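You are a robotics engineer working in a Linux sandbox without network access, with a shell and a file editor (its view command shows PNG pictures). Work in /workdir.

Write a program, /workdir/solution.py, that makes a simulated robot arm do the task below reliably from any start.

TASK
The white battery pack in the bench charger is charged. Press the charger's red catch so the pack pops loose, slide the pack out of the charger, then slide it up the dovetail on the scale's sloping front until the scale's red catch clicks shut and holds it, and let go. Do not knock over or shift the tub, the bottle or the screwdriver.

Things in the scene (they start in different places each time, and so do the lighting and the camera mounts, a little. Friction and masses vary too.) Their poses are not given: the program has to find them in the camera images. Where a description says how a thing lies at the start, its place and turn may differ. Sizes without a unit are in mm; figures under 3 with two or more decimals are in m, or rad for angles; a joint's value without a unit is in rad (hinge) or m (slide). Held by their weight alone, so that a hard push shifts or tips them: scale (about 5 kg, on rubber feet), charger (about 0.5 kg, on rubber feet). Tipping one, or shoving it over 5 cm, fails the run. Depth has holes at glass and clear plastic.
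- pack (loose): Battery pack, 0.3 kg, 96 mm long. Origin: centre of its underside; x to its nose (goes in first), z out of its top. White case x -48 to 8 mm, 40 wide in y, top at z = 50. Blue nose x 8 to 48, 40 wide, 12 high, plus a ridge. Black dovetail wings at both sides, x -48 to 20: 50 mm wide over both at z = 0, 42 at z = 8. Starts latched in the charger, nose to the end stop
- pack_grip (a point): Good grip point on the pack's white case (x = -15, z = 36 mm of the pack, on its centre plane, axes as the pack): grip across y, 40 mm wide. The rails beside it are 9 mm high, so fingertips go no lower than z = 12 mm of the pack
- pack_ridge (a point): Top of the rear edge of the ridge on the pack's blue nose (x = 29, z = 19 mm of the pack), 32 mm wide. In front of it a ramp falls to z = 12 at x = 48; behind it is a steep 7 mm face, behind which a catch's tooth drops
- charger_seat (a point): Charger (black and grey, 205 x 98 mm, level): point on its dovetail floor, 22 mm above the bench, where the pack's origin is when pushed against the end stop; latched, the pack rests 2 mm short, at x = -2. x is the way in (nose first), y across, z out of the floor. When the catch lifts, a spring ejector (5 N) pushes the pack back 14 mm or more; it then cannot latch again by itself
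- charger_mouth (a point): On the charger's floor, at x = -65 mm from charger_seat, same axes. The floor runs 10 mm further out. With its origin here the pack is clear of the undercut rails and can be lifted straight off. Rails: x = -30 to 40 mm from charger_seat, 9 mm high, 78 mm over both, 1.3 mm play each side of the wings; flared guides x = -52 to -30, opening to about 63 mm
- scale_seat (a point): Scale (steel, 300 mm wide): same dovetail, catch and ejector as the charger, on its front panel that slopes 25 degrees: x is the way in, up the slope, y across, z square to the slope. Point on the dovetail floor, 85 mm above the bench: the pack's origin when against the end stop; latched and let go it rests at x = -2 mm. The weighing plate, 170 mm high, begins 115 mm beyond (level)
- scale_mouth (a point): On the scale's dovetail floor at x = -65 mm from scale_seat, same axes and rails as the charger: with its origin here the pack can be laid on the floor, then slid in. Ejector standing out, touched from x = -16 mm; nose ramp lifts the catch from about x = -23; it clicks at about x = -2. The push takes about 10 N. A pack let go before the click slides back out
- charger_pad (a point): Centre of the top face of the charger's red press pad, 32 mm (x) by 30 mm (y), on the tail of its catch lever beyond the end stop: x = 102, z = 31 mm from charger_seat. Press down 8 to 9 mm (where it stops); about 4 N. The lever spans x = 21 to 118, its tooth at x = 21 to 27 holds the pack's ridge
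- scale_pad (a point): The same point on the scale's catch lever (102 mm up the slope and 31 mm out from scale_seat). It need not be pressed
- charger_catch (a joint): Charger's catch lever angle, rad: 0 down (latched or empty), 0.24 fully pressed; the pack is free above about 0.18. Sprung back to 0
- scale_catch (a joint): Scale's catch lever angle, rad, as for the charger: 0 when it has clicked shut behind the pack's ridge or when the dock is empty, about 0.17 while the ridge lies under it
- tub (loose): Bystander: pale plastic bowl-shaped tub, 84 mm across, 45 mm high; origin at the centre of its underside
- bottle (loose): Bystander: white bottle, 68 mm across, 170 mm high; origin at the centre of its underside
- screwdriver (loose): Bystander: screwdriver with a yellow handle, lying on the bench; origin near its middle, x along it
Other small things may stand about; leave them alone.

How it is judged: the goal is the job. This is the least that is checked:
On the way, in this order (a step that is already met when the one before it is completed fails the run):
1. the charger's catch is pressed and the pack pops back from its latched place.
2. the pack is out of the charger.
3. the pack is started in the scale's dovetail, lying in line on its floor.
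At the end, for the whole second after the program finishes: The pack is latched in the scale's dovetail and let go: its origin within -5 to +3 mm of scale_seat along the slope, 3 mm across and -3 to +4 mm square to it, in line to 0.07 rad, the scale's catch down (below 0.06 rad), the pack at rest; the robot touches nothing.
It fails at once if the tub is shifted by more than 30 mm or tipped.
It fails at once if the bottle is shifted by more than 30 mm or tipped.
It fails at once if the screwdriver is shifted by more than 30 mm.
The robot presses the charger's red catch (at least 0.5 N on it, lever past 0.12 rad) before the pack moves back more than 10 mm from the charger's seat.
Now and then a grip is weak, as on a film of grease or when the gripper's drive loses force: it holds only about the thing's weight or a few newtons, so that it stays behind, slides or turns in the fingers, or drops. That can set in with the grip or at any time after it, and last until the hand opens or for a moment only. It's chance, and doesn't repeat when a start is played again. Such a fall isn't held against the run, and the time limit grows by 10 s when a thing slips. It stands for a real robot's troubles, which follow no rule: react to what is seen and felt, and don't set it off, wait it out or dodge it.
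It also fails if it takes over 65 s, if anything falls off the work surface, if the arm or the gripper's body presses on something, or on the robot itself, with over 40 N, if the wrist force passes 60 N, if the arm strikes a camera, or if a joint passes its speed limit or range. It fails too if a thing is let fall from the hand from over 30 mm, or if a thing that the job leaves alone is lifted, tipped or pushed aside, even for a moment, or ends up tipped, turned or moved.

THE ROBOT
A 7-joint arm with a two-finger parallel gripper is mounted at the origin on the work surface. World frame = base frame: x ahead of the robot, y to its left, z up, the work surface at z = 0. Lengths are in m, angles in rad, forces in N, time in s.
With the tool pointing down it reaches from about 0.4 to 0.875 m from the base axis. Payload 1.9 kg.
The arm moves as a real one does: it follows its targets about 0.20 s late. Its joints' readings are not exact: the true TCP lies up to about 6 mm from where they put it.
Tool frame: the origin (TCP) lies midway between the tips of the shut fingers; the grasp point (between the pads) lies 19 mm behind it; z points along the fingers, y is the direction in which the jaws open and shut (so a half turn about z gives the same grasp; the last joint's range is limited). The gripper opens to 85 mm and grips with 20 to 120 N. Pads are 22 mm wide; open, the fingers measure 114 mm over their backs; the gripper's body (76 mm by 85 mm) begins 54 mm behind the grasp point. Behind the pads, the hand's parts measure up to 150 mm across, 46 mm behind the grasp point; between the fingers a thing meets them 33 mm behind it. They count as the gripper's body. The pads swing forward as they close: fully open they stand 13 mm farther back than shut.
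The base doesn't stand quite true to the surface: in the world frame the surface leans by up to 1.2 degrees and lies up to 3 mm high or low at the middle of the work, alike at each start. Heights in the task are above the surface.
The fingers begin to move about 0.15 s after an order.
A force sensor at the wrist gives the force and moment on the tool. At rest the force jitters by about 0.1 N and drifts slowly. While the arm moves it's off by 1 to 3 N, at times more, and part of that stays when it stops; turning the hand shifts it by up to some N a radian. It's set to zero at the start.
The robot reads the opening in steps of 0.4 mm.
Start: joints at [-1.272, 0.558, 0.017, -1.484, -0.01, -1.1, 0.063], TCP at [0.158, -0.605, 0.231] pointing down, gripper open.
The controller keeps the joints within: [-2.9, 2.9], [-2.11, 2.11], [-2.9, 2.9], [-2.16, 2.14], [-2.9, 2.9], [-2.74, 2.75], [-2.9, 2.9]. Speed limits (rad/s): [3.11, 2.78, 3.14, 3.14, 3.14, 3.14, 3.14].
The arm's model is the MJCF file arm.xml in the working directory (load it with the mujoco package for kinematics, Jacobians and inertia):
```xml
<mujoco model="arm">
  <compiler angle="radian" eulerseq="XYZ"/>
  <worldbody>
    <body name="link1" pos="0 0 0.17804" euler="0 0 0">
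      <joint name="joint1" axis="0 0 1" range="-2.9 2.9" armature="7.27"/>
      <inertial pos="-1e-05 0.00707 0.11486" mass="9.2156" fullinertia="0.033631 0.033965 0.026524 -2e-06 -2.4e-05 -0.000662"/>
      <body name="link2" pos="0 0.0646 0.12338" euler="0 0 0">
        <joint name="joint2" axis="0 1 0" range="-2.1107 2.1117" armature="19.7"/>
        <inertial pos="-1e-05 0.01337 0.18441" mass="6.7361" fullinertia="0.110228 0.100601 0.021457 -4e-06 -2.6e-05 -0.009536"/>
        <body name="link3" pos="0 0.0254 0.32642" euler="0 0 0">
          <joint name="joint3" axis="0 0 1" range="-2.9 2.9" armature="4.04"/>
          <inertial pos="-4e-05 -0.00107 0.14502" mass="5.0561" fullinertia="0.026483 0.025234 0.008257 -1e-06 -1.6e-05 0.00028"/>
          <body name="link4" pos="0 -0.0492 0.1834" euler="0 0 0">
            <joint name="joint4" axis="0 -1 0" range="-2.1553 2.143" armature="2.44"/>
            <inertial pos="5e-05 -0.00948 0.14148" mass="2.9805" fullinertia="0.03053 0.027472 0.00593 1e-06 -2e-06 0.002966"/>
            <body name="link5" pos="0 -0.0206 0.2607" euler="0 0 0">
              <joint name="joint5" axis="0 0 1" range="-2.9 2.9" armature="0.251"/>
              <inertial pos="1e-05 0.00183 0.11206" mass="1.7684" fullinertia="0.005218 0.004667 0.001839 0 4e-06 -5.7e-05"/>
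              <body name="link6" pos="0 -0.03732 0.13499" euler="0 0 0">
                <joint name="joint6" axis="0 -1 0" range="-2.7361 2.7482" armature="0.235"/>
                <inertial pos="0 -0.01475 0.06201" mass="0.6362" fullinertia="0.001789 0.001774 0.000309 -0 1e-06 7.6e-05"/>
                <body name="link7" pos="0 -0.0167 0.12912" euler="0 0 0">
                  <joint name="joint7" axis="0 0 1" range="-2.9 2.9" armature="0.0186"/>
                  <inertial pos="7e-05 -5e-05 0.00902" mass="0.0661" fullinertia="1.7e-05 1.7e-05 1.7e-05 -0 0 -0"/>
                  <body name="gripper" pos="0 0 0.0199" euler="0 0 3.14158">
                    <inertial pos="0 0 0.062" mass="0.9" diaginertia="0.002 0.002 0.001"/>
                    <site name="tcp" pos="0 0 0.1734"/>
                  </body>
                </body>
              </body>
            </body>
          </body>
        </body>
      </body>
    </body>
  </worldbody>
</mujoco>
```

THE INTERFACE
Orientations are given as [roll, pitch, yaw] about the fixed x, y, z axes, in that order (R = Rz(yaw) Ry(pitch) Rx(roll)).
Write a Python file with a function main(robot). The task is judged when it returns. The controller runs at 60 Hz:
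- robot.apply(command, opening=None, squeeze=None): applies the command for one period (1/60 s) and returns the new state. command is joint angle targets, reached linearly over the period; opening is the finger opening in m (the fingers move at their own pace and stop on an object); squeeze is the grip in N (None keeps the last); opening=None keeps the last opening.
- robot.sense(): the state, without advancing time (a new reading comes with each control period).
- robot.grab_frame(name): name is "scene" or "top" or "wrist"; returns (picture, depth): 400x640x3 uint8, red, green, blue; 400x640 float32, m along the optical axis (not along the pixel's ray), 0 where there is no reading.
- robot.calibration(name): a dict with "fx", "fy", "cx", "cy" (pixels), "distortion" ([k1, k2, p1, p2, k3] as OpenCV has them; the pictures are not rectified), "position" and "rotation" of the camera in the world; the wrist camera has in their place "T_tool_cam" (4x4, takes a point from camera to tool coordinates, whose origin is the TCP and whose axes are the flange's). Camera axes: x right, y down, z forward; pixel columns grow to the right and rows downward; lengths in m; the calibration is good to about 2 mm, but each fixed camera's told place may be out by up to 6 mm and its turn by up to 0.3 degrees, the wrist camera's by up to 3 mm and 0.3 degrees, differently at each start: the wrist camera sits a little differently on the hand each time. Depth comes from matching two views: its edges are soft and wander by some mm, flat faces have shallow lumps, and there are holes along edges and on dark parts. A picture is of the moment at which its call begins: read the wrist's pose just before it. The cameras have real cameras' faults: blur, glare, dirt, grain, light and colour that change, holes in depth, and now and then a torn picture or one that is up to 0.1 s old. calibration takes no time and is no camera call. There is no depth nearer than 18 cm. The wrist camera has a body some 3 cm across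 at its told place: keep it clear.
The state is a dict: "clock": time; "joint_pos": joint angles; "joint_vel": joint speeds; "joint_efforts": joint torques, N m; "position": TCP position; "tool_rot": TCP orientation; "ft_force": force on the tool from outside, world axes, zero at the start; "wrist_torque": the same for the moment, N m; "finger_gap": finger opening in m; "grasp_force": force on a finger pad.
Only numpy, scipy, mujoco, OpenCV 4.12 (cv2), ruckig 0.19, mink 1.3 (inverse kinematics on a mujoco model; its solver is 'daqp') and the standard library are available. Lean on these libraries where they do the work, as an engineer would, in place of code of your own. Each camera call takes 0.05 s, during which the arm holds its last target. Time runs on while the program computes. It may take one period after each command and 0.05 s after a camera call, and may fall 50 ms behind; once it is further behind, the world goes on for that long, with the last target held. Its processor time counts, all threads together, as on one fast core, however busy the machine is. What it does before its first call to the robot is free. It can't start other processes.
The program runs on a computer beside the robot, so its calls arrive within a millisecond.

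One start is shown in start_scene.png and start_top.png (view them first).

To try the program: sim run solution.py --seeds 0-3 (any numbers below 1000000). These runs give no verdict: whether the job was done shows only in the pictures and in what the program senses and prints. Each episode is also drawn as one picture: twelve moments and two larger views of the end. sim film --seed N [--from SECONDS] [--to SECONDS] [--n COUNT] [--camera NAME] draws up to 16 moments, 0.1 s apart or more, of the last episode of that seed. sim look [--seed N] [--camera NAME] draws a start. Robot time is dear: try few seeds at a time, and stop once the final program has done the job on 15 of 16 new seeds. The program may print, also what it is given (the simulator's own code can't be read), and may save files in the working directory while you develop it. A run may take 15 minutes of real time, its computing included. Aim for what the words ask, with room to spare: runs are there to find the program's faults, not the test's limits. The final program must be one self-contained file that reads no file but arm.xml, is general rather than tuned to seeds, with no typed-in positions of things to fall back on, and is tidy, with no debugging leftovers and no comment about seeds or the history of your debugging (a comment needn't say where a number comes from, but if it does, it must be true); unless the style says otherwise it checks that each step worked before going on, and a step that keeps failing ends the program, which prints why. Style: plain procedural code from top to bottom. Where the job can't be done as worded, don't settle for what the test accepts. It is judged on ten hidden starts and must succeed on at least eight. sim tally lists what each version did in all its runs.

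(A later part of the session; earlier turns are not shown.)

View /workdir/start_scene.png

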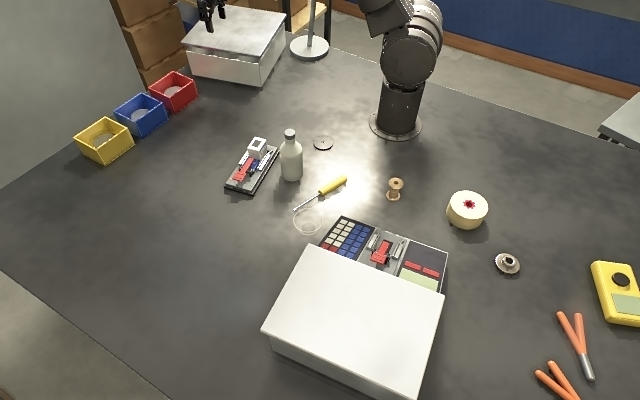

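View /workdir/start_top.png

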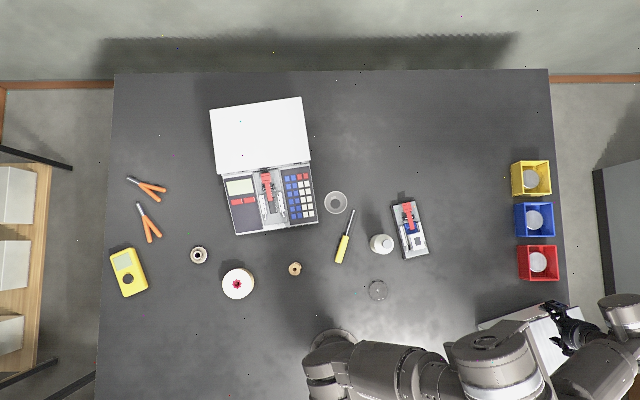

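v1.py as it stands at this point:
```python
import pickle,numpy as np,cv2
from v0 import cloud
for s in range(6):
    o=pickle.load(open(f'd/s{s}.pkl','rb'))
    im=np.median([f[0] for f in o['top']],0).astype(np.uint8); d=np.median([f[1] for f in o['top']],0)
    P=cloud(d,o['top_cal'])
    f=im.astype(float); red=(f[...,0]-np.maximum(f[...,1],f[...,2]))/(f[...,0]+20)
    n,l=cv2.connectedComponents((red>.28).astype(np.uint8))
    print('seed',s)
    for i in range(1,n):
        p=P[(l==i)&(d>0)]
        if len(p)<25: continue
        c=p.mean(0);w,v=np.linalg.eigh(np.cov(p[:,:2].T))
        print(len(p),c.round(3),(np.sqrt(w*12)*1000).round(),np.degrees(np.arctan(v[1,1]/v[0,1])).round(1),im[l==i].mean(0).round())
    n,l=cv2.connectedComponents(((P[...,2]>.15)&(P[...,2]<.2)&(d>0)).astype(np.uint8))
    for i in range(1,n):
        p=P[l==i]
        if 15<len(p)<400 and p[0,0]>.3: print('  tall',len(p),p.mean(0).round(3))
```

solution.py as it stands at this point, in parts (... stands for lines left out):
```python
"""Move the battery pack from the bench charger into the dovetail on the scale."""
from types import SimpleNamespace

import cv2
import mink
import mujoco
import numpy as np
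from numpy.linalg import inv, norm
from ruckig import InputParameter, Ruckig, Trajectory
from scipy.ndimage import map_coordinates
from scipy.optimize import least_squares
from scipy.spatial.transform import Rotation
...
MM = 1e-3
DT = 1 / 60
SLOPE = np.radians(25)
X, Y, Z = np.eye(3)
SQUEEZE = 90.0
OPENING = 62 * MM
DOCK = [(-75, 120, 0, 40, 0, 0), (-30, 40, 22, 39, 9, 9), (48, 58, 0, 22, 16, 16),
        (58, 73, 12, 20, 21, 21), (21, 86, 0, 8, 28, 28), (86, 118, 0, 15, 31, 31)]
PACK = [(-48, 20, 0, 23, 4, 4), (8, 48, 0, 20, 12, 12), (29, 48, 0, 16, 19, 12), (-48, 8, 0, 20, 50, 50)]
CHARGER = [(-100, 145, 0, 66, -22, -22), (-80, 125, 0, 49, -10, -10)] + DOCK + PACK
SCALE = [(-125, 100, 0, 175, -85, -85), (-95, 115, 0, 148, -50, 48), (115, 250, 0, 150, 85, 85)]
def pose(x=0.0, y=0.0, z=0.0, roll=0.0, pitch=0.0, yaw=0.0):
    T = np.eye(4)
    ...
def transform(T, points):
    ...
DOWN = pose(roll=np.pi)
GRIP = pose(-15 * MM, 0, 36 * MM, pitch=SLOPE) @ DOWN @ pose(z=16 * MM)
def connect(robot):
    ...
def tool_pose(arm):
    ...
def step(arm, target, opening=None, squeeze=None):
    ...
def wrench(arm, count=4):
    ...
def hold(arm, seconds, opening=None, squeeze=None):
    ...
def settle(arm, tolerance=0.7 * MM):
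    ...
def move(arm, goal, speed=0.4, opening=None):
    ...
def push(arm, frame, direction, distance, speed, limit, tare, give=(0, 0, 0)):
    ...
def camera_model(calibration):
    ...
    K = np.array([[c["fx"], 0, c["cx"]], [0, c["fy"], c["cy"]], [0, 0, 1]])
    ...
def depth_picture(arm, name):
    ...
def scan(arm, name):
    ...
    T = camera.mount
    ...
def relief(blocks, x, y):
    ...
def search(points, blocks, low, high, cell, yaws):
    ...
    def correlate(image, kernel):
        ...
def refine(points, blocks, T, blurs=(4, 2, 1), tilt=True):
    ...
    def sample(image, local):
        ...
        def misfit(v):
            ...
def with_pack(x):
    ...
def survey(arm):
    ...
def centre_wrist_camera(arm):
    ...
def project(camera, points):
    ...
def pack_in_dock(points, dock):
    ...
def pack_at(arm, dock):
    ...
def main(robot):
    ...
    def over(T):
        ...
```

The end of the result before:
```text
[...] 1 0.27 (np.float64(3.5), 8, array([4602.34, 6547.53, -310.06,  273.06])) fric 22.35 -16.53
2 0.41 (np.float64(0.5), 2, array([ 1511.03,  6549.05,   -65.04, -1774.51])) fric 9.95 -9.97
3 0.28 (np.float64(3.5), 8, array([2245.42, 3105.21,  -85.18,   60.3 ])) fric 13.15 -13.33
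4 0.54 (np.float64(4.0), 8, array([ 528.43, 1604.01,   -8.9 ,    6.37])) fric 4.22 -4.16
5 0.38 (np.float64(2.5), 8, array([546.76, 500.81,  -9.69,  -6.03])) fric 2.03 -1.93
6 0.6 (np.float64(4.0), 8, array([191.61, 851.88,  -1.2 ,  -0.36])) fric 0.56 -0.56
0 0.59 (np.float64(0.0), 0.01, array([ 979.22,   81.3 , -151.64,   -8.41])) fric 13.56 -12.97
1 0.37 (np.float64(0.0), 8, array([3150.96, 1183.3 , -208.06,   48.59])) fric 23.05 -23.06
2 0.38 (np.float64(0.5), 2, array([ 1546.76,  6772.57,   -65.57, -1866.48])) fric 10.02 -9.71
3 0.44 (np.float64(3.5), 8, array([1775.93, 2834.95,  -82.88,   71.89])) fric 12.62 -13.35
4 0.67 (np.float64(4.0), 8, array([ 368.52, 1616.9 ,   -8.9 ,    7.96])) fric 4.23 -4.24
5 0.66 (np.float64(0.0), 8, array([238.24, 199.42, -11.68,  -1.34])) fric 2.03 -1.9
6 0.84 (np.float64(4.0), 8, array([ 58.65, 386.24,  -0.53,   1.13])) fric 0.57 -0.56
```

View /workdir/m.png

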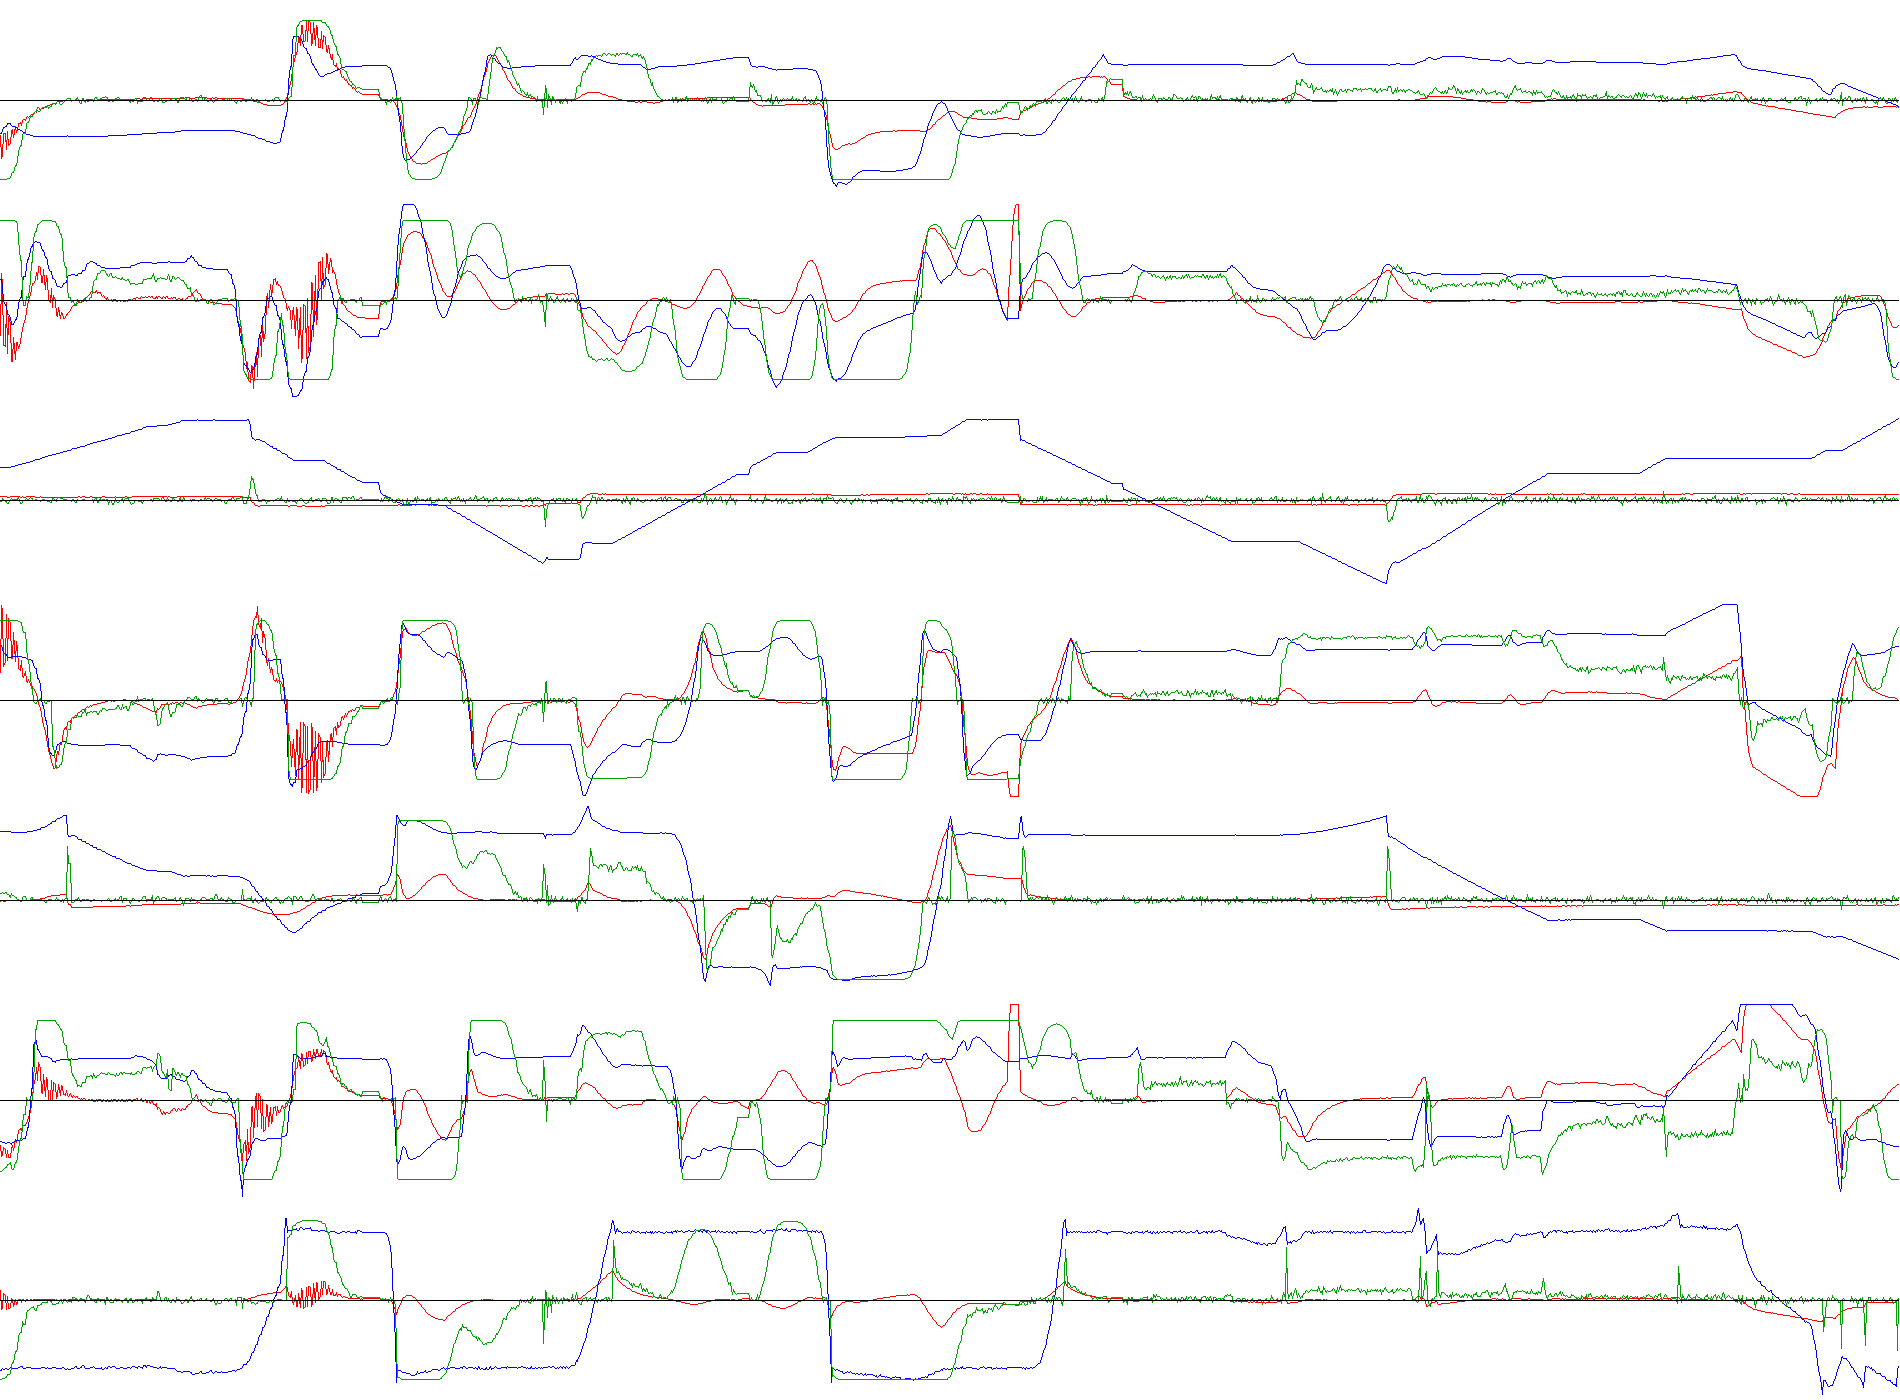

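```bash
cd /workdir; cat > solution.py <<'E'
"""Move the battery pack from the bench charger into the dovetail on the scale.

The top camera finds both docks roughly and the wrist camera's depth measures them closely.
Contacts are felt with the wrist force sensor. A pack that slips is put down (or found where
it fell) and gripped afresh. Poses are 4x4 matrices in the world frame.
"""
from types import SimpleNamespace

import cv2
import mink
import mujoco
import numpy as np
from numpy.linalg import inv, norm
from ruckig import InputParameter, Ruckig, Trajectory
from scipy.ndimage import map_coordinates
from scipy.optimize import least_squares
from scipy.spatial.transform import Rotation

MM = 1e-3
DT = 1 / 60
X, Y, Z = np.eye(3)
SLOPE = np.radians(25)
SQUEEZE = 90.0
OPENING = 62 * MM
TRAVEL_HEIGHT = 0.23            # the empty hand passes over the bottle and the scale
CARRY_HEIGHT = 0.06             # least height of the carried pack's underside
SHUT_FINGER_EDGE = 6.9 * MM     # half the width of the shut fingertips' outline in the depth picture
MAP_LOW, MAP_HIGH, MAP_CELL = np.array([0.1, -0.8]), np.array([1.0, 0.8]), 5 * MM

# Shapes seen from above, as blocks mirrored in y: (x0, x1, |y|0, |y|1, z at x0, z at x1) in mm.
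DOCK = [(-75, 120, 0, 40, 0, 0), (-30, 40, 22, 39, 9, 9), (48, 58, 0, 22, 16, 16),
        (58, 73, 12, 20, 21, 21), (21, 86, 0, 8, 28, 28), (86, 118, 0, 15, 31, 31)]
PACK = [(-48, 20, 0, 23, 4, 4), (8, 48, 0, 20, 12, 12), (29, 48, 0, 16, 19, 12), (-48, 8, 0, 20, 50, 50)]
FULL_DOCK = DOCK + [(x0 - 2, x1 - 2, *rest) for x0, x1, *rest in PACK]
CHARGER = [(-100, 145, 0, 66, -22, -22), (-80, 125, 0, 49, -10, -10)] + FULL_DOCK
SCALE = [(-125, 100, 0, 175, -85, -85), (-95, 115, 0, 148, -50, 48), (115, 250, 0, 150, 85, 85)]


# ---------------------------------------------------------------- geometry

def pose(x=0.0, y=0.0, z=0.0, roll=0.0, pitch=0.0, yaw=0.0):
    T = np.eye(4)
    T[:3, :3] = Rotation.from_euler("xyz", [roll, pitch, yaw]).as_matrix()
    T[:3, 3] = x, y, z
    return T


def transform(T, points):
    return points @ T[:3, :3].T + T[:3, 3]


def at_height(T, z):
    return pose(z=z - T[2, 3]) @ T


def between(A, B, share):
    """The pose that lies the given share of the way from A to B."""
    turn = Rotation.from_matrix(B[:3, :3] @ A[:3, :3].T).as_rotvec()
    T = A + share * (B - A)
    T[:3, :3] = Rotation.from_rotvec(share * turn).as_matrix() @ A[:3, :3]
    return T


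def heading(T):
    return np.arctan2(T[1, 0], T[0, 0])


def box_points(x0, x1, half_width, z0, z1):
    """A grid of points, at most 20 mm apart, that fills a box given in mm."""
    ticks = [np.linspace(a, b, int((b - a) / 20) + 2) for a, b in ((x0, x1), (-half_width, half_width), (z0, z1))]
    return np.stack(np.meshgrid(*ticks), axis=-1).reshape(-1, 3) * MM


DOWN = pose(roll=np.pi)
# The tool in the pack's frame. It leans by the scale's slope, so that it stands upright at the
# scale; square to the slope the wrist would be near its singularity.
GRIP = pose(-15 * MM, 0, 36 * MM, pitch=SLOPE) @ DOWN @ pose(z=16 * MM)
UPRIGHT_GRIP = pose(-15 * MM, 0, 36 * MM) @ DOWN @ pose(z=16 * MM)
HAND_POINTS = np.vstack([box_points(-20, 20, 72, -100, -60), box_points(-38, 38, 43, -170, -70),
                         box_points(48, 88, 20, -165, -123)])       # knuckles, body, camera
PACK_POINTS = box_points(-48, 48, 25, 0, 10)


# ---------------------------------------------------------------- arm

def connect(robot):
    model = mujoco.MjModel.from_xml_path("arm.xml")
    model.jnt_range[:] *= 0.985
    arm = SimpleNamespace(robot=robot, config=mink.Configuration(model))
    arm.reach = mink.FrameTask("tcp", "site", position_cost=1.0, orientation_cost=0.3)
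    arm.elbow = mink.PostureTask(model, cost=np.array([0, 0, 1e-2, 0, 0, 0, 0]))
    arm.elbow.set_target(np.zeros(7))
    arm.limits = [mink.ConfigurationLimit(model),
                  mink.VelocityLimit(model, {f"joint{i}": 2.0 for i in range(1, 8)})]
    arm.state = robot.sense()
    arm.config.update(np.array(arm.state["joint_pos"]))
    arm.target = tool_pose(arm)
    arm.wrenches = [np.zeros(6)]
    arm.cameras = {name: camera_model(robot.calibration(name)) for name in ("top", "wrist")}
    return arm


def report(arm, text):
    print(f"{arm.state['clock']:5.1f} s  {text}")


def tool_pose(arm):
    return pose(*arm.state["position"], *arm.state["tool_rot"])


def holding(arm):
    return 34 * MM < arm.state["finger_gap"] < 54 * MM


def wrench(arm, samples=4):
    return np.mean(arm.wrenches[-samples:], axis=0)


def step(arm, target, opening=None):
    arm.target = target
    arm.reach.set_target(mink.SE3.from_matrix(target))
    velocity = mink.solve_ik(arm.config, [arm.reach, arm.elbow], DT, "daqp", 1e-6, limits=arm.limits)
    arm.config.integrate_inplace(velocity, DT)
    arm.state = arm.robot.apply(arm.config.q, opening, SQUEEZE)
    arm.wrenches = arm.wrenches[-11:] + [np.r_[arm.state["ft_force"], arm.state["wrist_torque"]]]


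def hold(arm, seconds, opening=None):
    for _ in range(round(seconds / DT)):
        step(arm, arm.target, opening)


def settle(arm, tolerance=0.7 * MM):
    for _ in range(60):
        step(arm, arm.target)
        if norm(arm.state["position"] - arm.target[:3, 3]) < tolerance and norm(arm.state["joint_vel"]) < 0.025:
            return


def move(arm, goal, speed=0.4, opening=None, loaded=False, limit=np.inf):
    """Move in a straight line. False if the load is lost or the force changes by more than limit."""
    start, tare = arm.target, wrench(arm, 12)
    turn = Rotation.from_matrix(goal[:3, :3] @ start[:3, :3].T).magnitude()
    length = max(norm(goal[:3, 3] - start[:3, 3]), 0.25 * turn, 1e-6)
    request, profile = InputParameter(1), Trajectory(1)
    request.target_position = [length]
    request.max_velocity, request.max_acceleration, request.max_jerk = [speed], [3 * speed], [24 * speed]
    Ruckig(1).calculate(request, profile)
    for t in np.arange(DT, profile.duration + DT, DT):
        step(arm, between(start, goal, profile.at_time(min(t, profile.duration))[0][0] / length), opening)
        if norm((wrench(arm) - tare)[:3]) > limit:
            step(arm, tool_pose(arm))
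            return False
        if loaded and not holding(arm):
            return False
    return True


def travel(arm, goal, opening=None):
    """Take the empty hand to goal by way of the travel height."""
    if arm.target[2, 3] < TRAVEL_HEIGHT - 5 * MM:
        move(arm, at_height(arm.target, TRAVEL_HEIGHT))
    move(arm, at_height(goal, TRAVEL_HEIGHT), 0.5, opening)
    move(arm, goal)


def push(arm, frame, direction, distance, speed, limit, tare, give=(0, 0, 0)):
    """Creep along a direction of frame until the force against it passes limit (True) or the distance
    is covered (False). Side forces may shift the path by up to give along each of the frame's axes."""
    axes, start, give = frame[:3, :3], arm.target, np.array(give)
    shift = np.zeros(3)
    for travelled in np.arange(speed * DT, distance + speed * DT, speed * DT):
        force = (wrench(arm, 3) - tare)[:3] @ axes
        if -force @ direction > limit:
            along = axes @ direction
            lead = (arm.target[:3, 3] - arm.state["position"]) @ along
            step(arm, pose(*(-lead * along)) @ arm.target)
            return True
        shift = np.clip(shift + 0.25 * MM * DT * (force - np.clip(force, -3, 3)), -give, give)
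        step(arm, pose(*(axes @ (travelled * direction + shift))) @ start)
    return False


# ---------------------------------------------------------------- cameras

def camera_model(c):
    K = np.array([[c["fx"], 0, c["cx"]], [0, c["fy"], c["cy"]], [0, 0, 1]])
    distortion = np.array(c["distortion"], float)
    v, u = np.mgrid[:400, :640].astype(np.float32)
    rays = cv2.undistortPoints(np.dstack([u, v]).reshape(-1, 1, 2), K, distortion).reshape(400, 640, 2)
    mount = np.array(c["T_tool_cam"]) if "T_tool_cam" in c else pose(*c["position"], *c["rotation"])
    return SimpleNamespace(K=K, distortion=distortion, rays=np.dstack([rays, np.ones_like(u)]), mount=mount)


def depth_picture(arm, name):
    """The median of three depth pictures, taken with the arm at rest."""
    if name == "wrist":
        settle(arm, 1.5 * MM)
        hold(arm, 0.1)
    a, b, c = (arm.robot.grab_frame(name)[1] for _ in range(3))
    return cv2.medianBlur(np.maximum(np.minimum(a, b), np.minimum(np.maximum(a, b), c)), 3)


def point_cloud(arm, name, depth):
    """World points, one for each pixel; NaN where there is no depth."""
    camera = arm.cameras[name]
    T = tool_pose(arm) @ camera.mount if name == "wrist" else camera.mount
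    return transform(np.float32(T), camera.rays * np.where(depth > 0, depth, np.nan)[..., None])


def scan(arm, name="wrist"):
    return point_cloud(arm, name, depth_picture(arm, name))


def valid_points(cloud):
    return cloud[np.isfinite(cloud[..., 2])]


def outline(arm, depth, starts, direction, length):
    """How far from the starts (tool frame) the outline of the hand or its load lies along direction.
    They are too near for the wrist camera to measure, so they show as a sharp hole in its depth."""
    camera = arm.cameras["wrist"]
    steps = np.arange(0, length, 0.1 * MM)
    points = transform(inv(camera.mount), (starts[:, None] + steps[:, None] * direction).reshape(-1, 3))
    pixels = cv2.projectPoints(points, np.zeros(3), np.zeros(3), camera.K, camera.distortion)[0][:, 0]
    seen = map_coordinates(np.float32(depth > 0), pixels[:, ::-1].T, order=1).reshape(len(starts), -1) > 0.5
    return np.median(np.where(seen.any(axis=1), steps[seen.argmax(axis=1)], length))


def centre_wrist_camera(arm, depth):
    """Correct the wrist camera's sideways place from the outline of the shut fingertips."""
    starts = np.outer(np.linspace(4.5, 7.5, 7) * MM, X)
    offset = outline(arm, depth, starts, Y, 16 * MM) - SHUT_FINGER_EDGE
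    if abs(offset) < 5 * MM:
        arm.cameras["wrist"].mount = pose(y=-offset) @ arm.cameras["wrist"].mount


def pack_sits_true(arm):
    """Whether the tip and the side of the held pack's nose show where the grip should put them."""
    depth = depth_picture(arm, "wrist")
    T = inv(GRIP)
    across = np.array([30, 0, 0]) + np.outer(np.linspace(-12, 12, 9), Y)
    along = np.array([0, 0, 12]) + np.outer(np.linspace(32, 42, 9), X)
    tip = outline(arm, depth, transform(T, across * MM), T[:3, 0], 40 * MM) - 18 * MM
    side = outline(arm, depth, transform(T, along * MM), -T[:3, 1], 30 * MM) - 20 * MM
    report(arm, f"nose outline off by {tip / MM:.1f} mm at the tip, {side / MM:.1f} mm at the side")
    return abs(tip) < 5 * MM and abs(side) < 1.5 * MM


# ---------------------------------------------------------------- finding things

def relief(blocks, x, y):
    """Height of a shape over (x, y); NaN outside it."""
    z = np.full(np.shape(x), np.nan)
    for x0, x1, y0, y1, z0, z1 in np.array(blocks) * MM:
        inside = (x >= x0) & (x < x1) & (abs(y) >= y0) & (abs(y) < y1)
        z[inside] = np.fmax(z[inside], z0 + (z1 - z0) * (x[inside] - x0) / (x1 - x0))
    return z


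def height_map(points, cell):
    """Mean height in each cell of the work area, and whether the cell was seen."""
    shape = np.ceil((MAP_HIGH - MAP_LOW) / cell).astype(int)
    ij = np.floor((points[:, :2] - MAP_LOW) / cell).astype(int)
    inside = ((ij >= 0) & (ij < shape)).all(axis=1)
    index = np.ravel_multi_index(ij[inside].T, shape)
    count = np.bincount(index, minlength=shape.prod()).reshape(shape)
    total = np.bincount(index, points[inside, 2], shape.prod()).reshape(shape)
    return np.float32(total / np.maximum(count, 1)), count > 0


def search(points, blocks, cell):
    """The place and heading at which a shape best matches the points, and the rms height error."""
    height, seen = height_map(points, cell)

    def correlate(image, kernel):
        return cv2.filter2D(np.float32(image), -1, np.float32(kernel), borderType=cv2.BORDER_CONSTANT)

    size = np.array(blocks) * MM
    middle = (size[:, 0].min() + size[:, 1].max()) / 2
    n = int(np.hypot(size[:, 1].max() - middle, size[:, 3].max()) / cell) + 1
    gx, gy = np.mgrid[-n:n + 1, -n:n + 1] * cell
    best, least = None, np.inf
    for yaw in np.radians(np.arange(-90, 91, 10)):
        c, s = np.cos(yaw), np.sin(yaw)
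        z = relief(blocks, c * gx + s * gy + middle, c * gy - s * gx)
        known, z = np.isfinite(z), np.nan_to_num(z)
        overlap = correlate(seen, known)
        error = correlate(height ** 2, known) - 2 * correlate(height, z) + correlate(seen, z ** 2)
        error = np.where(overlap > 0.6 * known.sum(), error / np.maximum(overlap, 1), np.inf)
        if error.min() < least:
            spot = np.array(np.unravel_index(error.argmin(), error.shape))
            best, least = pose(*(MAP_LOW + (spot + 0.5) * cell), yaw=yaw) @ pose(-middle), error.min()
    return best, np.sqrt(abs(least))


def refine(points, blocks, T, blurs=(5, 2, 1), tilt=True):
    """Fit a shape to the points from the guess T, blurring it less and less (mm).
    Returns its pose and the share of the points over it that lie on it."""
    gx, gy = (np.mgrid[-150:260, -180:180] + 0.5) * MM
    z = relief(blocks, gx, gy)
    known, z = np.float32(np.isfinite(z)), np.float32(np.nan_to_num(z))

    def sample(image, local):
        return map_coordinates(image, (local[:, :2] / MM + [149.5, 179.5]).T, order=1)

    points = points[::len(points) // 70000 + 1]
    points = points[sample(cv2.dilate(known, np.ones((41, 41))), transform(inv(T), points)) > 0.5]
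    points = points[::len(points) // 9000 + 1]
    for blur in blurs:
        smooth = cv2.GaussianBlur(z, None, blur) / np.maximum(cv2.GaussianBlur(known, None, blur), 1e-6)
        local = transform(inv(T), points)
        local = local[sample(cv2.erode(known, np.ones((5, 5))), local) > 0.99]
        if len(local) < 100:
            return T, 0.0
        free = np.diag([1, 1, 1, 20, 20, 20]) * MM
        free = free if tilt and blur == blurs[-1] else free[[0, 1, 2, 5]]

        def misfit(v):
            moved = transform(inv(pose(*((v - 1) @ free))), local)
            return (moved[:, 2] - sample(smooth, moved)) / MM

        fit = least_squares(misfit, np.ones(len(free)), loss="soft_l1", f_scale=blur,
                            diff_step=0.01, max_nfev=20, ftol=1e-4)
        T = T @ pose(*((fit.x - 1) @ free))
    return T, np.mean(abs(fit.fun) < 2.5)


def find_pack(cloud):
    """The pose of the pack, found by the flat top of its case; None if that is not in view."""
    smooth = cv2.blur(cloud, (3, 3)) if np.isfinite(cloud).all() else cv2.GaussianBlur(cloud, (3, 3), 0)
    normal = np.cross(smooth[4:, 2:-2] - smooth[:-4, 2:-2], smooth[2:-2, 4:] - smooth[2:-2, :-4])
    facing_up = abs(normal[..., 2]) > 0.68 * norm(normal, axis=2)
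    facing_up = cv2.morphologyEx(np.uint8(facing_up), cv2.MORPH_OPEN, np.ones((3, 3)))
    _, labels, stats, _ = cv2.connectedComponentsWithStats(facing_up, connectivity=4)
    points = valid_points(cloud[::2, ::2])
    best, most = None, 0.2
    for label in np.flatnonzero((stats[:, 4] > 700) & (stats[:, 4] < 20000)):
        top = valid_points(cloud[2:-2, 2:-2][labels == label]).astype(float)
        spread, axes = np.linalg.eigh(np.cov(top.T))
        up = axes[:, 0] * np.sign(axes[2, 0])
        plane = pose(*top.mean(axis=0))
        plane[:3, :3] = np.c_[axes[:, 2], np.cross(up, axes[:, 2]), up]
        centre, size, angle = cv2.minAreaRect(np.float32(transform(inv(plane), top)[:, :2] / MM))
        if spread[0] > (1.5 * MM) ** 2 or not (45 < max(size) < 60 and 29 < min(size) < 44):
            continue
        for turn in (0, 180):
            yaw = np.radians(angle + turn + (90 if size[1] > size[0] else 0))
            T = plane @ pose(centre[0] * MM, centre[1] * MM, yaw=yaw) @ pose(20 * MM, 0, -50 * MM)
            local = transform(inv(T), points)
            nose = local[(abs(local[:, 0] - 28 * MM) < 17 * MM) & (abs(local[:, 1]) < 18 * MM)]
            match = np.sum(abs(nose[:, 2] - relief(PACK, nose[:, 0], nose[:, 1])) < 3 * MM) / max(len(nose), 50)
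            if match > most:
                best, most = T, match
    return best


def survey(arm):
    """From the top camera: the bench, both docks roughly, and the height of everything that stands about."""
    points = valid_points(scan(arm, "top"))
    points = points[(points[:, 2] > -0.05) & (points[:, 2] < 0.25) & (norm(points[:, :2], axis=1) < 1.05)]
    basis, plane = np.c_[points[::7, :2], np.ones(len(points[::7]))], np.zeros(3)
    for band in (0.025, 0.012):
        near = abs(points[::7, 2] - basis @ plane) < band
        plane = np.linalg.lstsq(basis[near], points[::7, 2][near], rcond=None)[0]
    bench = pose(z=plane[2], roll=plane[1], pitch=-plane[0])
    points = transform(inv(bench), points)

    docks = []
    for blocks, seat_height, cell in ((CHARGER, 22 * MM, 8 * MM), (SCALE, 85 * MM, 14 * MM)):
        T, error = search(points - seat_height * Z, blocks, cell)
        if error > 2 * cell:
            return None
        docks.append(refine(points, blocks, pose(z=seat_height) @ T, (8, 3), tilt=False)[0])

    height, seen = height_map(points, MAP_CELL)
    height[cv2.blur(height, (2, 2)) < 9 * MM] = 0
    height[cv2.erode(np.uint8(~seen), np.ones((3, 3))) > 0] = 45 * MM       # the clear tub gives no depth
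    cells = MAP_LOW + (np.indices(height.shape).transpose(1, 2, 0) + 0.5) * MAP_CELL
    local = transform(inv(docks[0]), np.dstack([cells, height]))
    vacated = (abs(local[..., 0] + 25 * MM) < 45 * MM) & (abs(local[..., 1]) < 40 * MM)
    height[vacated] = 31 * MM                                               # the rails, once the pack is gone
    height = cv2.dilate(height, cv2.getStructuringElement(cv2.MORPH_ELLIPSE, (9, 9)))
    return SimpleNamespace(bench=bench, height=height, charger=bench @ docks[0],
                           scale=bench @ docks[1] @ pose(pitch=-SLOPE))


def clearance(world, T, points):
    """The least height of the points, placed at T, over what the survey saw beneath them."""
    placed = transform(inv(world.bench) @ T, points)
    below = map_coordinates(world.height, ((placed[:, :2] - MAP_LOW) / MAP_CELL - 0.5).T, order=0)
    return np.min(placed[:, 2] - below)


def on_bench(world, T):
    """The pose of a pack that stands on the bench beneath T, with the same heading."""
    local = inv(world.bench) @ T
    return world.bench @ pose(*local[:2, 3], yaw=heading(local))


def place_in(dock, pack):
    """How far along a dock's dovetail the pack lies; None if it does not lie in it."""
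    local = inv(dock) @ pack
    x, y, z = local[:3, 3]
    in_line = local[0, 0] > np.cos(0.1) and abs(y) < 6 * MM and abs(z) < 6 * MM
    return x if in_line and -0.07 < x < 0.01 else None


def held_at(arm, dock):
    """Where the grip puts the pack's origin, in a dock's frame."""
    return (inv(dock) @ tool_pose(arm) @ inv(GRIP))[:3, 3]


# ---------------------------------------------------------------- steps of the job

def locate_docks(arm):
    for _ in range(3):
        world = survey(arm)
        if world is not None:
            break
    else:
        raise RuntimeError("the top camera does not show the charger and the scale")
    hold(arm, DT, opening=0.0)
    view = pose(-0.02) @ world.scale @ pose(0.03, pitch=SLOPE) @ DOWN
    travel(arm, at_height(view, TRAVEL_HEIGHT))
    centre_wrist_camera(arm, depth_picture(arm, "wrist"))
    world.scale = measure_dock(arm, world.scale, DOCK, "scale")
    travel(arm, world.charger @ pose(0.01, 0, 0.125) @ DOWN)
    world.charger = measure_dock(arm, world.charger, FULL_DOCK, "charger")
    return world


def measure_dock(arm, dock, blocks, name):
    for _ in range(3):
        dock, match = refine(valid_points(scan(arm)), blocks, dock)
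        if match > 0.75:
            report(arm, f"{name} measured, {match:.0%} of the points fit")
            return dock
    raise RuntimeError(f"the wrist camera cannot make out the {name}'s dovetail")


def pop_pack(arm, world):
    """Press the charger's catch to its stop with the shut fingers; returns the loosened pack's pose."""
    charger = world.charger
    pad = charger @ pose(102 * MM, 0, 31 * MM) @ DOWN
    for limit in (8.0, 12.0, 16.0):
        move(arm, pad @ pose(z=-0.05), opening=0.0)
        move(arm, pad @ pose(z=-7 * MM), 0.2)
        settle(arm, 1.5 * MM)
        push(arm, charger, -Z, 23 * MM, 0.01, limit, wrench(arm))
        hold(arm, 0.3)
        move(arm, pad @ pose(z=-0.06), 0.3)
        move(arm, charger @ pose(-0.04) @ GRIP @ pose(-0.025, 0, -0.11), opening=OPENING)
        pack = find_pack(scan(arm))
        if pack is None:
            pack = look_for_pack(arm, world, charger @ pose(-0.06))
        x = place_in(charger, pack)
        if x is None or x < -10 * MM:
            report(arm, "pack popped loose")
            return pack
    raise RuntimeError("the pack stays latched although the charger's catch was pressed")


def look_for_pack(arm, world, guess):
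    """Look at the guessed place from the travel height, then around it."""
    around = [on_bench(world, guess) @ pose(x, y) for x, y in ((-0.1, 0), (0.1, 0), (0, 0.15), (0, -0.15))]
    for place in [guess] + around:
        view = place @ GRIP @ pose(-0.025)
        travel(arm, view @ pose(z=(TRAVEL_HEIGHT - view[2, 3]) / view[2, 2]), OPENING)
        cloud = scan(arm)
        pack = find_pack(cloud)
        if pack is None:
            continue
        x = place_in(world.scale, pack)
        if x is not None and x > -10 * MM:
            # The push may have shifted the scale a little.
            scale, match = refine(valid_points(cloud), FULL_DOCK, world.scale)
            world.scale = scale if match > 0.7 else world.scale
        return pack
    raise RuntimeError("the pack is nowhere to be seen the right way up")


def choose_grip(world, pack):
    """The working grip if there is room for it, else an upright one with which to shift the pack."""
    if place_in(world.charger, pack) is not None or place_in(world.scale, pack) is not None:
        return GRIP
    for grip in (GRIP, UPRIGHT_GRIP, UPRIGHT_GRIP @ pose(yaw=np.pi)):
        tool = pack @ grip
        facing_out = tool[:2, 0] @ tool[:2, 3] / norm(tool[:2, 3])
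        if facing_out > -0.2 and clearance(world, tool, HAND_POINTS) > 0:
            return grip
    raise RuntimeError("the pack lies where the hand has no room to grip it")


def grasp(arm, world, pack, grip):
    """Close the fingers on the pack's case. Returns the wrench of the empty hand, or None on a miss."""
    for dock in (world.charger, world.scale):
        if place_in(dock, pack) is not None:
            pack = dock @ pose(place_in(dock, pack))
    if pack[:3, 2] @ world.bench[:3, 2] > np.cos(0.05):
        pack = at_height(on_bench(world, pack), pack[2, 3])
    # The last few mm run backward and upward, the way the pack will go: joints that have to
    # reverse stick for a moment, which would drive the gripped pack into its floor.
    entry = pack @ pose(8 * MM, 0, -2 * MM) @ grip
    if arm.target[2, 3] > TRAVEL_HEIGHT - 5 * MM:
        travel(arm, pose(z=0.05) @ entry)
    else:
        move(arm, pose(z=0.05) @ entry)
    if not move(arm, entry, 0.12, limit=12.0):
        return None
    hold(arm, 0.15)
    move(arm, pack @ grip, 0.05)
    settle(arm, 1.0 * MM)
    tare = wrench(arm, 8)
    hold(arm, 0.5, opening=0.0)
    return tare if holding(arm) else None


def slide_out(arm, world, tare):
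    """Draw the pack out of the charger's rails and lift it off the floor."""
    charger = world.charger
    step(arm, pose(z=0.8 * MM) @ arm.target)
    if push(arm, charger, -X, held_at(arm, charger)[0] + 66 * MM, 0.04, 15.0, tare, (0, 2 * MM, 0)):
        return False
    hold(arm, 0.2)
    return not push(arm, charger, Z, 14 * MM, 0.03, 8.0, tare)


def carry(arm, world, goal, grip):
    """Carry the pack to above goal (a pose on the bench), low and round tall things. False if it is lost."""
    start = on_bench(world, arm.target @ inv(grip))
    body = np.vstack([PACK_POINTS, transform(grip, HAND_POINTS)])
    options = []
    for detour in np.arange(0, 0.13, 0.03):
        x = start[0, 3] - detour
        route = [start, pose(-detour) @ start, pose(min(0, x - goal[0, 3])) @ goal, goal] if detour else [start, goal]
        room = min(clearance(world, between(A, B, share), body)
                   for A, B in zip(route, route[1:])
                   for share in np.linspace(0, 1, int(norm(B[:3, 3] - A[:3, 3]) / 0.025) + 2))
        height = max(CARRY_HEIGHT, 25 * MM - room)
        if detour == 0 or min(norm(T[:2, 3]) for T in route) > 0.34:
            options.append((height + 0.4 * detour, height, route))
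    _, height, route = min(options, key=lambda option: option[0])
    report(arm, f"carrying at {height / MM:.0f} mm, {len(route)}")
    stops = [pose(z=height) @ T @ grip for T in route]
    if arm.target[2, 3] < stops[0][2, 3] - 15 * MM:
        stops.insert(0, at_height(arm.target, stops[0][2, 3]))
    stops.append(pose(z=max(CARRY_HEIGHT, 25 * MM - clearance(world, goal, body))) @ goal @ grip)
    return all(move(arm, stop, 0.25, loaded=True) for stop in stops)


def before_scale(world, back=0.0, side=0.0):
    return on_bench(world, world.scale) @ pose(-0.17 - back, side)


def put_down(arm, world, grip):
    """Stand the pack on a free patch of the bench near the scale."""
    body = np.vstack([PACK_POINTS, transform(GRIP, HAND_POINTS)])
    spots = [before_scale(world, back, side) for side in (0, 0.04, -0.04, 0.08, -0.08, 0.12, -0.12)
             for back in (0, 0.025, -0.01)]
    spot = max(spots, key=lambda T: round(clearance(world, T, body), 3))
    if carry(arm, world, spot, grip) and move(arm, pose(z=0.03) @ spot @ grip, 0.12, loaded=True, limit=12.0):
        settle(arm, 2 * MM)
        push(arm, spot, -Z, 36 * MM, 0.012, 4.0, wrench(arm))


def lay_on_floor(arm, world, side):
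    """Feel for the floor at the scale's mouth with the pack's nose. Returns the wrench with the pack
    hanging free, or None if the floor is not met firmly at the right height."""
    mouth = world.scale @ pose(-85 * MM, side)
    if not (move(arm, mouth @ pose(z=20 * MM) @ GRIP, 0.2, loaded=True, limit=15.0)
            and move(arm, mouth @ pose(z=6 * MM) @ GRIP, 0.06, loaded=True, limit=10.0)):
        return None
    settle(arm, 1.0 * MM)
    tare = wrench(arm, 8)
    if not push(arm, mouth, -Z, 12 * MM, 0.006, 8.0, tare):
        return None
    floor = held_at(arm, mouth)[2]
    report(arm, f"floor met at {floor / MM:.1f} mm")
    step(arm, mouth @ pose(z=floor + 1.0 * MM) @ GRIP)
    return tare if floor < 4 * MM else None


def slide_home(arm, world, tare):
    """Push the pack up the dovetail. True if it meets the end stop, which lies past the click."""
    scale, give = world.scale, (0, 1.5 * MM, 0.6 * MM)

    def push_to(x, speed, limit):
        aim = (inv(scale) @ arm.target @ inv(GRIP))[0, 3]
        return push(arm, scale, X, x - aim, speed, limit, tare, give)

    if push_to(-72 * MM, 0.015, 12.0) or push_to(-9 * MM, 0.025, 18.0) or not holding(arm):
        return False
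    stopped = push_to(-5 * MM, 0.008, 18.0)
    if -(wrench(arm, 10) - tare)[:3] @ scale[:3, 0] < 3.5:
        return False        # the ejector's 5 N is not felt: the fingers are sliding over the pack
    stopped = stopped or push_to(10 * MM, 0.007, 14.0)
    if stopped and held_at(arm, scale)[0] < -3 * MM:
        stopped = push_to(10 * MM, 0.007, 24.0)
    report(arm, f"push ended at {held_at(arm, scale)[0] / MM:.1f} mm")
    return stopped and held_at(arm, scale)[0] > -5 * MM


def slide_back(arm, world, tare):
    """Draw the pack back out of the scale's rails. False if it will not come."""
    distance = held_at(arm, world.scale)[0] + 85 * MM
    step(arm, pose(*(world.scale[:3, 2] * 0.6 * MM)) @ arm.target)
    return not push(arm, world.scale, -X, distance, 0.035, 14.0, tare, (0, 1.5 * MM, 1.0 * MM))


def insert(arm, world):
    """Lay the pack on the scale's floor and push it home. True if it may be let go there."""
    scale, side = world.scale, 0.0
    for _ in range(3):
        tare = lay_on_floor(arm, world, side)
        if tare is None:
            report(arm, "the pack gives way in the fingers or does not meet the floor")
            break
        if slide_home(arm, world, tare):
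            return True
        reached, load = held_at(arm, scale)[0], wrench(arm) - tare
        report(arm, f"the pack did not go home (hand at {reached / MM:.0f} mm)")
        if not holding(arm) or not slide_back(arm, world, tare):
            return True
        if reached > -40 * MM:
            break
        # The nose or a wing has met the end of a rail: the moment tells which side.
        lever = (arm.target @ inv(GRIP) @ pose(48 * MM) - arm.target @ pose(z=-0.175))[:3, 3]
        side -= 1.5 * MM * np.sign((load[3:] - np.cross(lever, load[:3])) @ scale[:3, 2])
    move(arm, scale @ pose(-95 * MM, side, 30 * MM) @ GRIP, 0.15, loaded=True)
    return False


def transfer(arm, world, pack):
    """One try at taking the pack from where it lies into the scale. Returns where it was left."""
    grip = choose_grip(world, pack)
    tare = grasp(arm, world, pack, grip)
    if tare is None:
        report(arm, "the grip missed")
    elif place_in(world.scale, pack) is not None:
        if not slide_home(arm, world, tare) and slide_back(arm, world, tare):
            move(arm, world.scale @ pose(-95 * MM, 0, 30 * MM) @ GRIP, 0.15, loaded=True)
            put_down(arm, world, grip)
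    elif place_in(world.charger, pack) is not None and not slide_out(arm, world, tare):
        report(arm, "the pack is caught in the charger")
        move(arm, world.charger @ pose(held_at(arm, world.charger)[0]) @ GRIP, 0.02, limit=10.0)
    elif grip is not GRIP:
        put_down(arm, world, grip)
    elif not carry(arm, world, before_scale(world), grip):
        report(arm, "the pack was lost on the way")
    elif not (pack_sits_true(arm) and insert(arm, world)) and holding(arm):
        report(arm, "putting the pack down to grip it afresh")
        put_down(arm, world, grip)
    left = tool_pose(arm) @ inv(grip)
    hold(arm, 0.45, opening=OPENING)
    return left if place_in(world.scale, left) is not None else on_bench(world, left)


def main(robot):
    cv2.setNumThreads(1)
    arm = connect(robot)
    try:
        world = locate_docks(arm)
        pack = pop_pack(arm, world)
        for _ in range(4):
            pack = look_for_pack(arm, world, transfer(arm, world, pack))
            x = place_in(world.scale, pack)
            # Only the catch can hold the pack this far in against the ejector.
            if x is not None and x > -7 * MM:
                report(arm, f"done: the pack is latched in the scale, {x / MM:.1f} mm from the seat")
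                return
        raise RuntimeError("the pack would not latch in the scale")
    except RuntimeError as reason:
        report(arm, f"stopped: {reason}")
E
sed -i 's/smooth = cv2.blur(cloud, (3, 3)) if np.isfinite(cloud).all() else cv2.GaussianBlur/smooth = cv2.GaussianBlur/; s/view = pose(-0.02) @ world.scale @ pose(0.03, pitch=SLOPE) @ DOWN/view = world.scale @ pose(0.01, pitch=SLOPE) @ DOWN/' solution.py
cat > t2.py <<'E'
import pickle,glob,time,solution as S
from solution import *
np.set_printoptions(precision=1,suppress=True,linewidth=200)
cv2.setNumThreads(1)
def show(T): return None if T is None else np.r_[T[:3,3]*1000,Rotation.from_matrix(T[:3,:3]).as_euler('xyz',degrees=True)]
class Fake:
    def __init__(s,fr): s.fr=list(fr)
    def grab_frame(s,n): s.fr.append(s.fr.pop(0));return s.fr[-1]
I=[]
for s in range(6):
    o=pickle.load(open(f'd/s{s}.pkl','rb'));arm=SimpleNamespace(robot=Fake(o['top']),cameras={'top':camera_model(o['top_cal'])})
    t=time.process_time();w=survey(arm);print(show(w.charger),show(w.scale),time.process_time()-t)
    h=cv2.applyColorMap(np.uint8(np.clip(w.height/.2*255,0,255)),cv2.COLORMAP_TURBO)
    P=transform(before_scale(w),PACK_POINTS);ij=((P[:,:2]-MAP_LOW)/MAP_CELL).astype(int);h[ij[:,0],ij[:,1]]=255
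    I.append(cv2.resize(h[::-1,::-1],None,fx=2,fy=2,interpolation=0))
cv2.imwrite('m.png',np.vstack([np.hstack(I[:3]),np.hstack(I[3:])]))
S.settle=S.hold=lambda *a,**k:0
for f in glob.glob('d/r_957*'):
    o=pickle.load(open(f,'rb'));fr=o['fr']
    for i in range(3,len(fr),3):
        arm=SimpleNamespace(robot=Fake([x[2] for x in fr[i:i+3]]),state=fr[i][1],cameras={'wrist':camera_model(o['cal']['wrist'])})
        c=scan(arm);t=time.process_time();p=find_pack(c);print(round(fr[i][1]['clock'],1),None if p is None else show(inv(o['loc']['charger' if i<20 else 'scale'])@p),time.process_time()-t)
        if i==3: centre_wrist_camera(arm,depth_picture(arm,'wrist'));m=arm.cameras['wrist'].mount
        if i==15: arm.cameras['wrist'].mount=m;pack_sits_true(arm)
for f in glob.glob('d/p1_*'):
    o=pickle.load(open(f,'rb'))
    for k in (0,3):
        M,fr=o['v'][k];arm=SimpleNamespace(robot=Fake(fr),state=dict(position=M[:3,3],tool_rot=Rotation.from_matrix(M[:3,:3]).as_euler('xyz')),cameras={'wrist':camera_model(o['cal'])})
        c=scan(arm);p=find_pack(c);T,q=refine(valid_points(c),FULL_DOCK,o['o']['c']);print(f,None if p is None else show(inv(T)@p),q)
E
OPENBLAS_NUM_THREADS=1 python t2.py
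```

View /workdir/m.png

```text
[469.5 331.1  28.6   0.2   0.6   7.7] [ 551.3 -225.7   88.5    0.   -24.4  -11.3] 0.9559015070000001
[ 522.7 -318.8   20.2    0.3    0.7   -3.9] [604.8 166.1  84.6   0.5 -24.4  10.3] 0.9286193049999998
[451.7 193.6  29.4  -0.    0.4 -15.6] [ 527.6 -347.5   89.9    0.   -24.6   -9.5] 0.8393385690000001
[ 445.9 -240.5   25.7   -0.2    0.6  -11.4] [540.3 276.9  86.1  -0.1 -24.4   1.6] 0.8831057090000001
[501.8 176.9  23.7  -0.1   0.7 -11.8] [ 608.7 -329.1   84.4   -0.1  -24.3   -9.4] 1.3132295799999998
[ 549.4 -246.    23.1   -0.1    0.6  -16.6] [608.4 218.2  85.8   0.  -24.4  -5.4] 1.0183450819999997
5.6 None 0.09505827200000017
5.9 None 0.031041002000000262
9.7 [-1.   2.3 -0.6  0.4  0.2  0.1] 0.03440983400000164
15.5 None 0.03580735300000093
20.8 None 0.0223018960000001
 20.8 s  nose outline off by 1.4 mm at the tip, 0.7 mm at the side
24.3 None 0.030834091999999202
25.8 None 0.026935603000000086
38.1 None 0.0296362969999997
4.2 None 0.028645993999999675
4.5 None 0.03260250199999959
8.3 None 0.025290466000001288
14.0 [-32.3   0.9  -1.1  -1.1   0.7  -1.1] 0.03791466300000046
19.0 None 0.017541373999998555
 19.0 s  nose outline off by 1.1 mm at the tip, 0.2 mm at the side
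22.6 None 0.02471433500000053
24.0 None 0.020734389999999436
35.7 None 0.024395937999999617
d/p1_329.pkl [-0.7  0.  -0.2  0.7  0.  -1. ] 0.8809959721713658
d/p1_329.pkl [-1.1  0.5 -0.2  0.3 -0.1  0. ] 0.86502849002849
d/p1_191.pkl [-1.2  0.4 -0.3  0.3 -0.1  1.1] 0.8754027926960258
d/p1_191.pkl [-1.2  0.8 -0.3  0.3  0.2  1. ] 0.8898395721925134
d/p1_-240.pkl [-1.2 -0.4 -0.2 -0.2  0.   0.4] 0.8847330839850391
d/p1_-240.pkl [-0.9 -0.3 -0.3 -0.2 -0.1 -0.7] 0.8825331971399387
```

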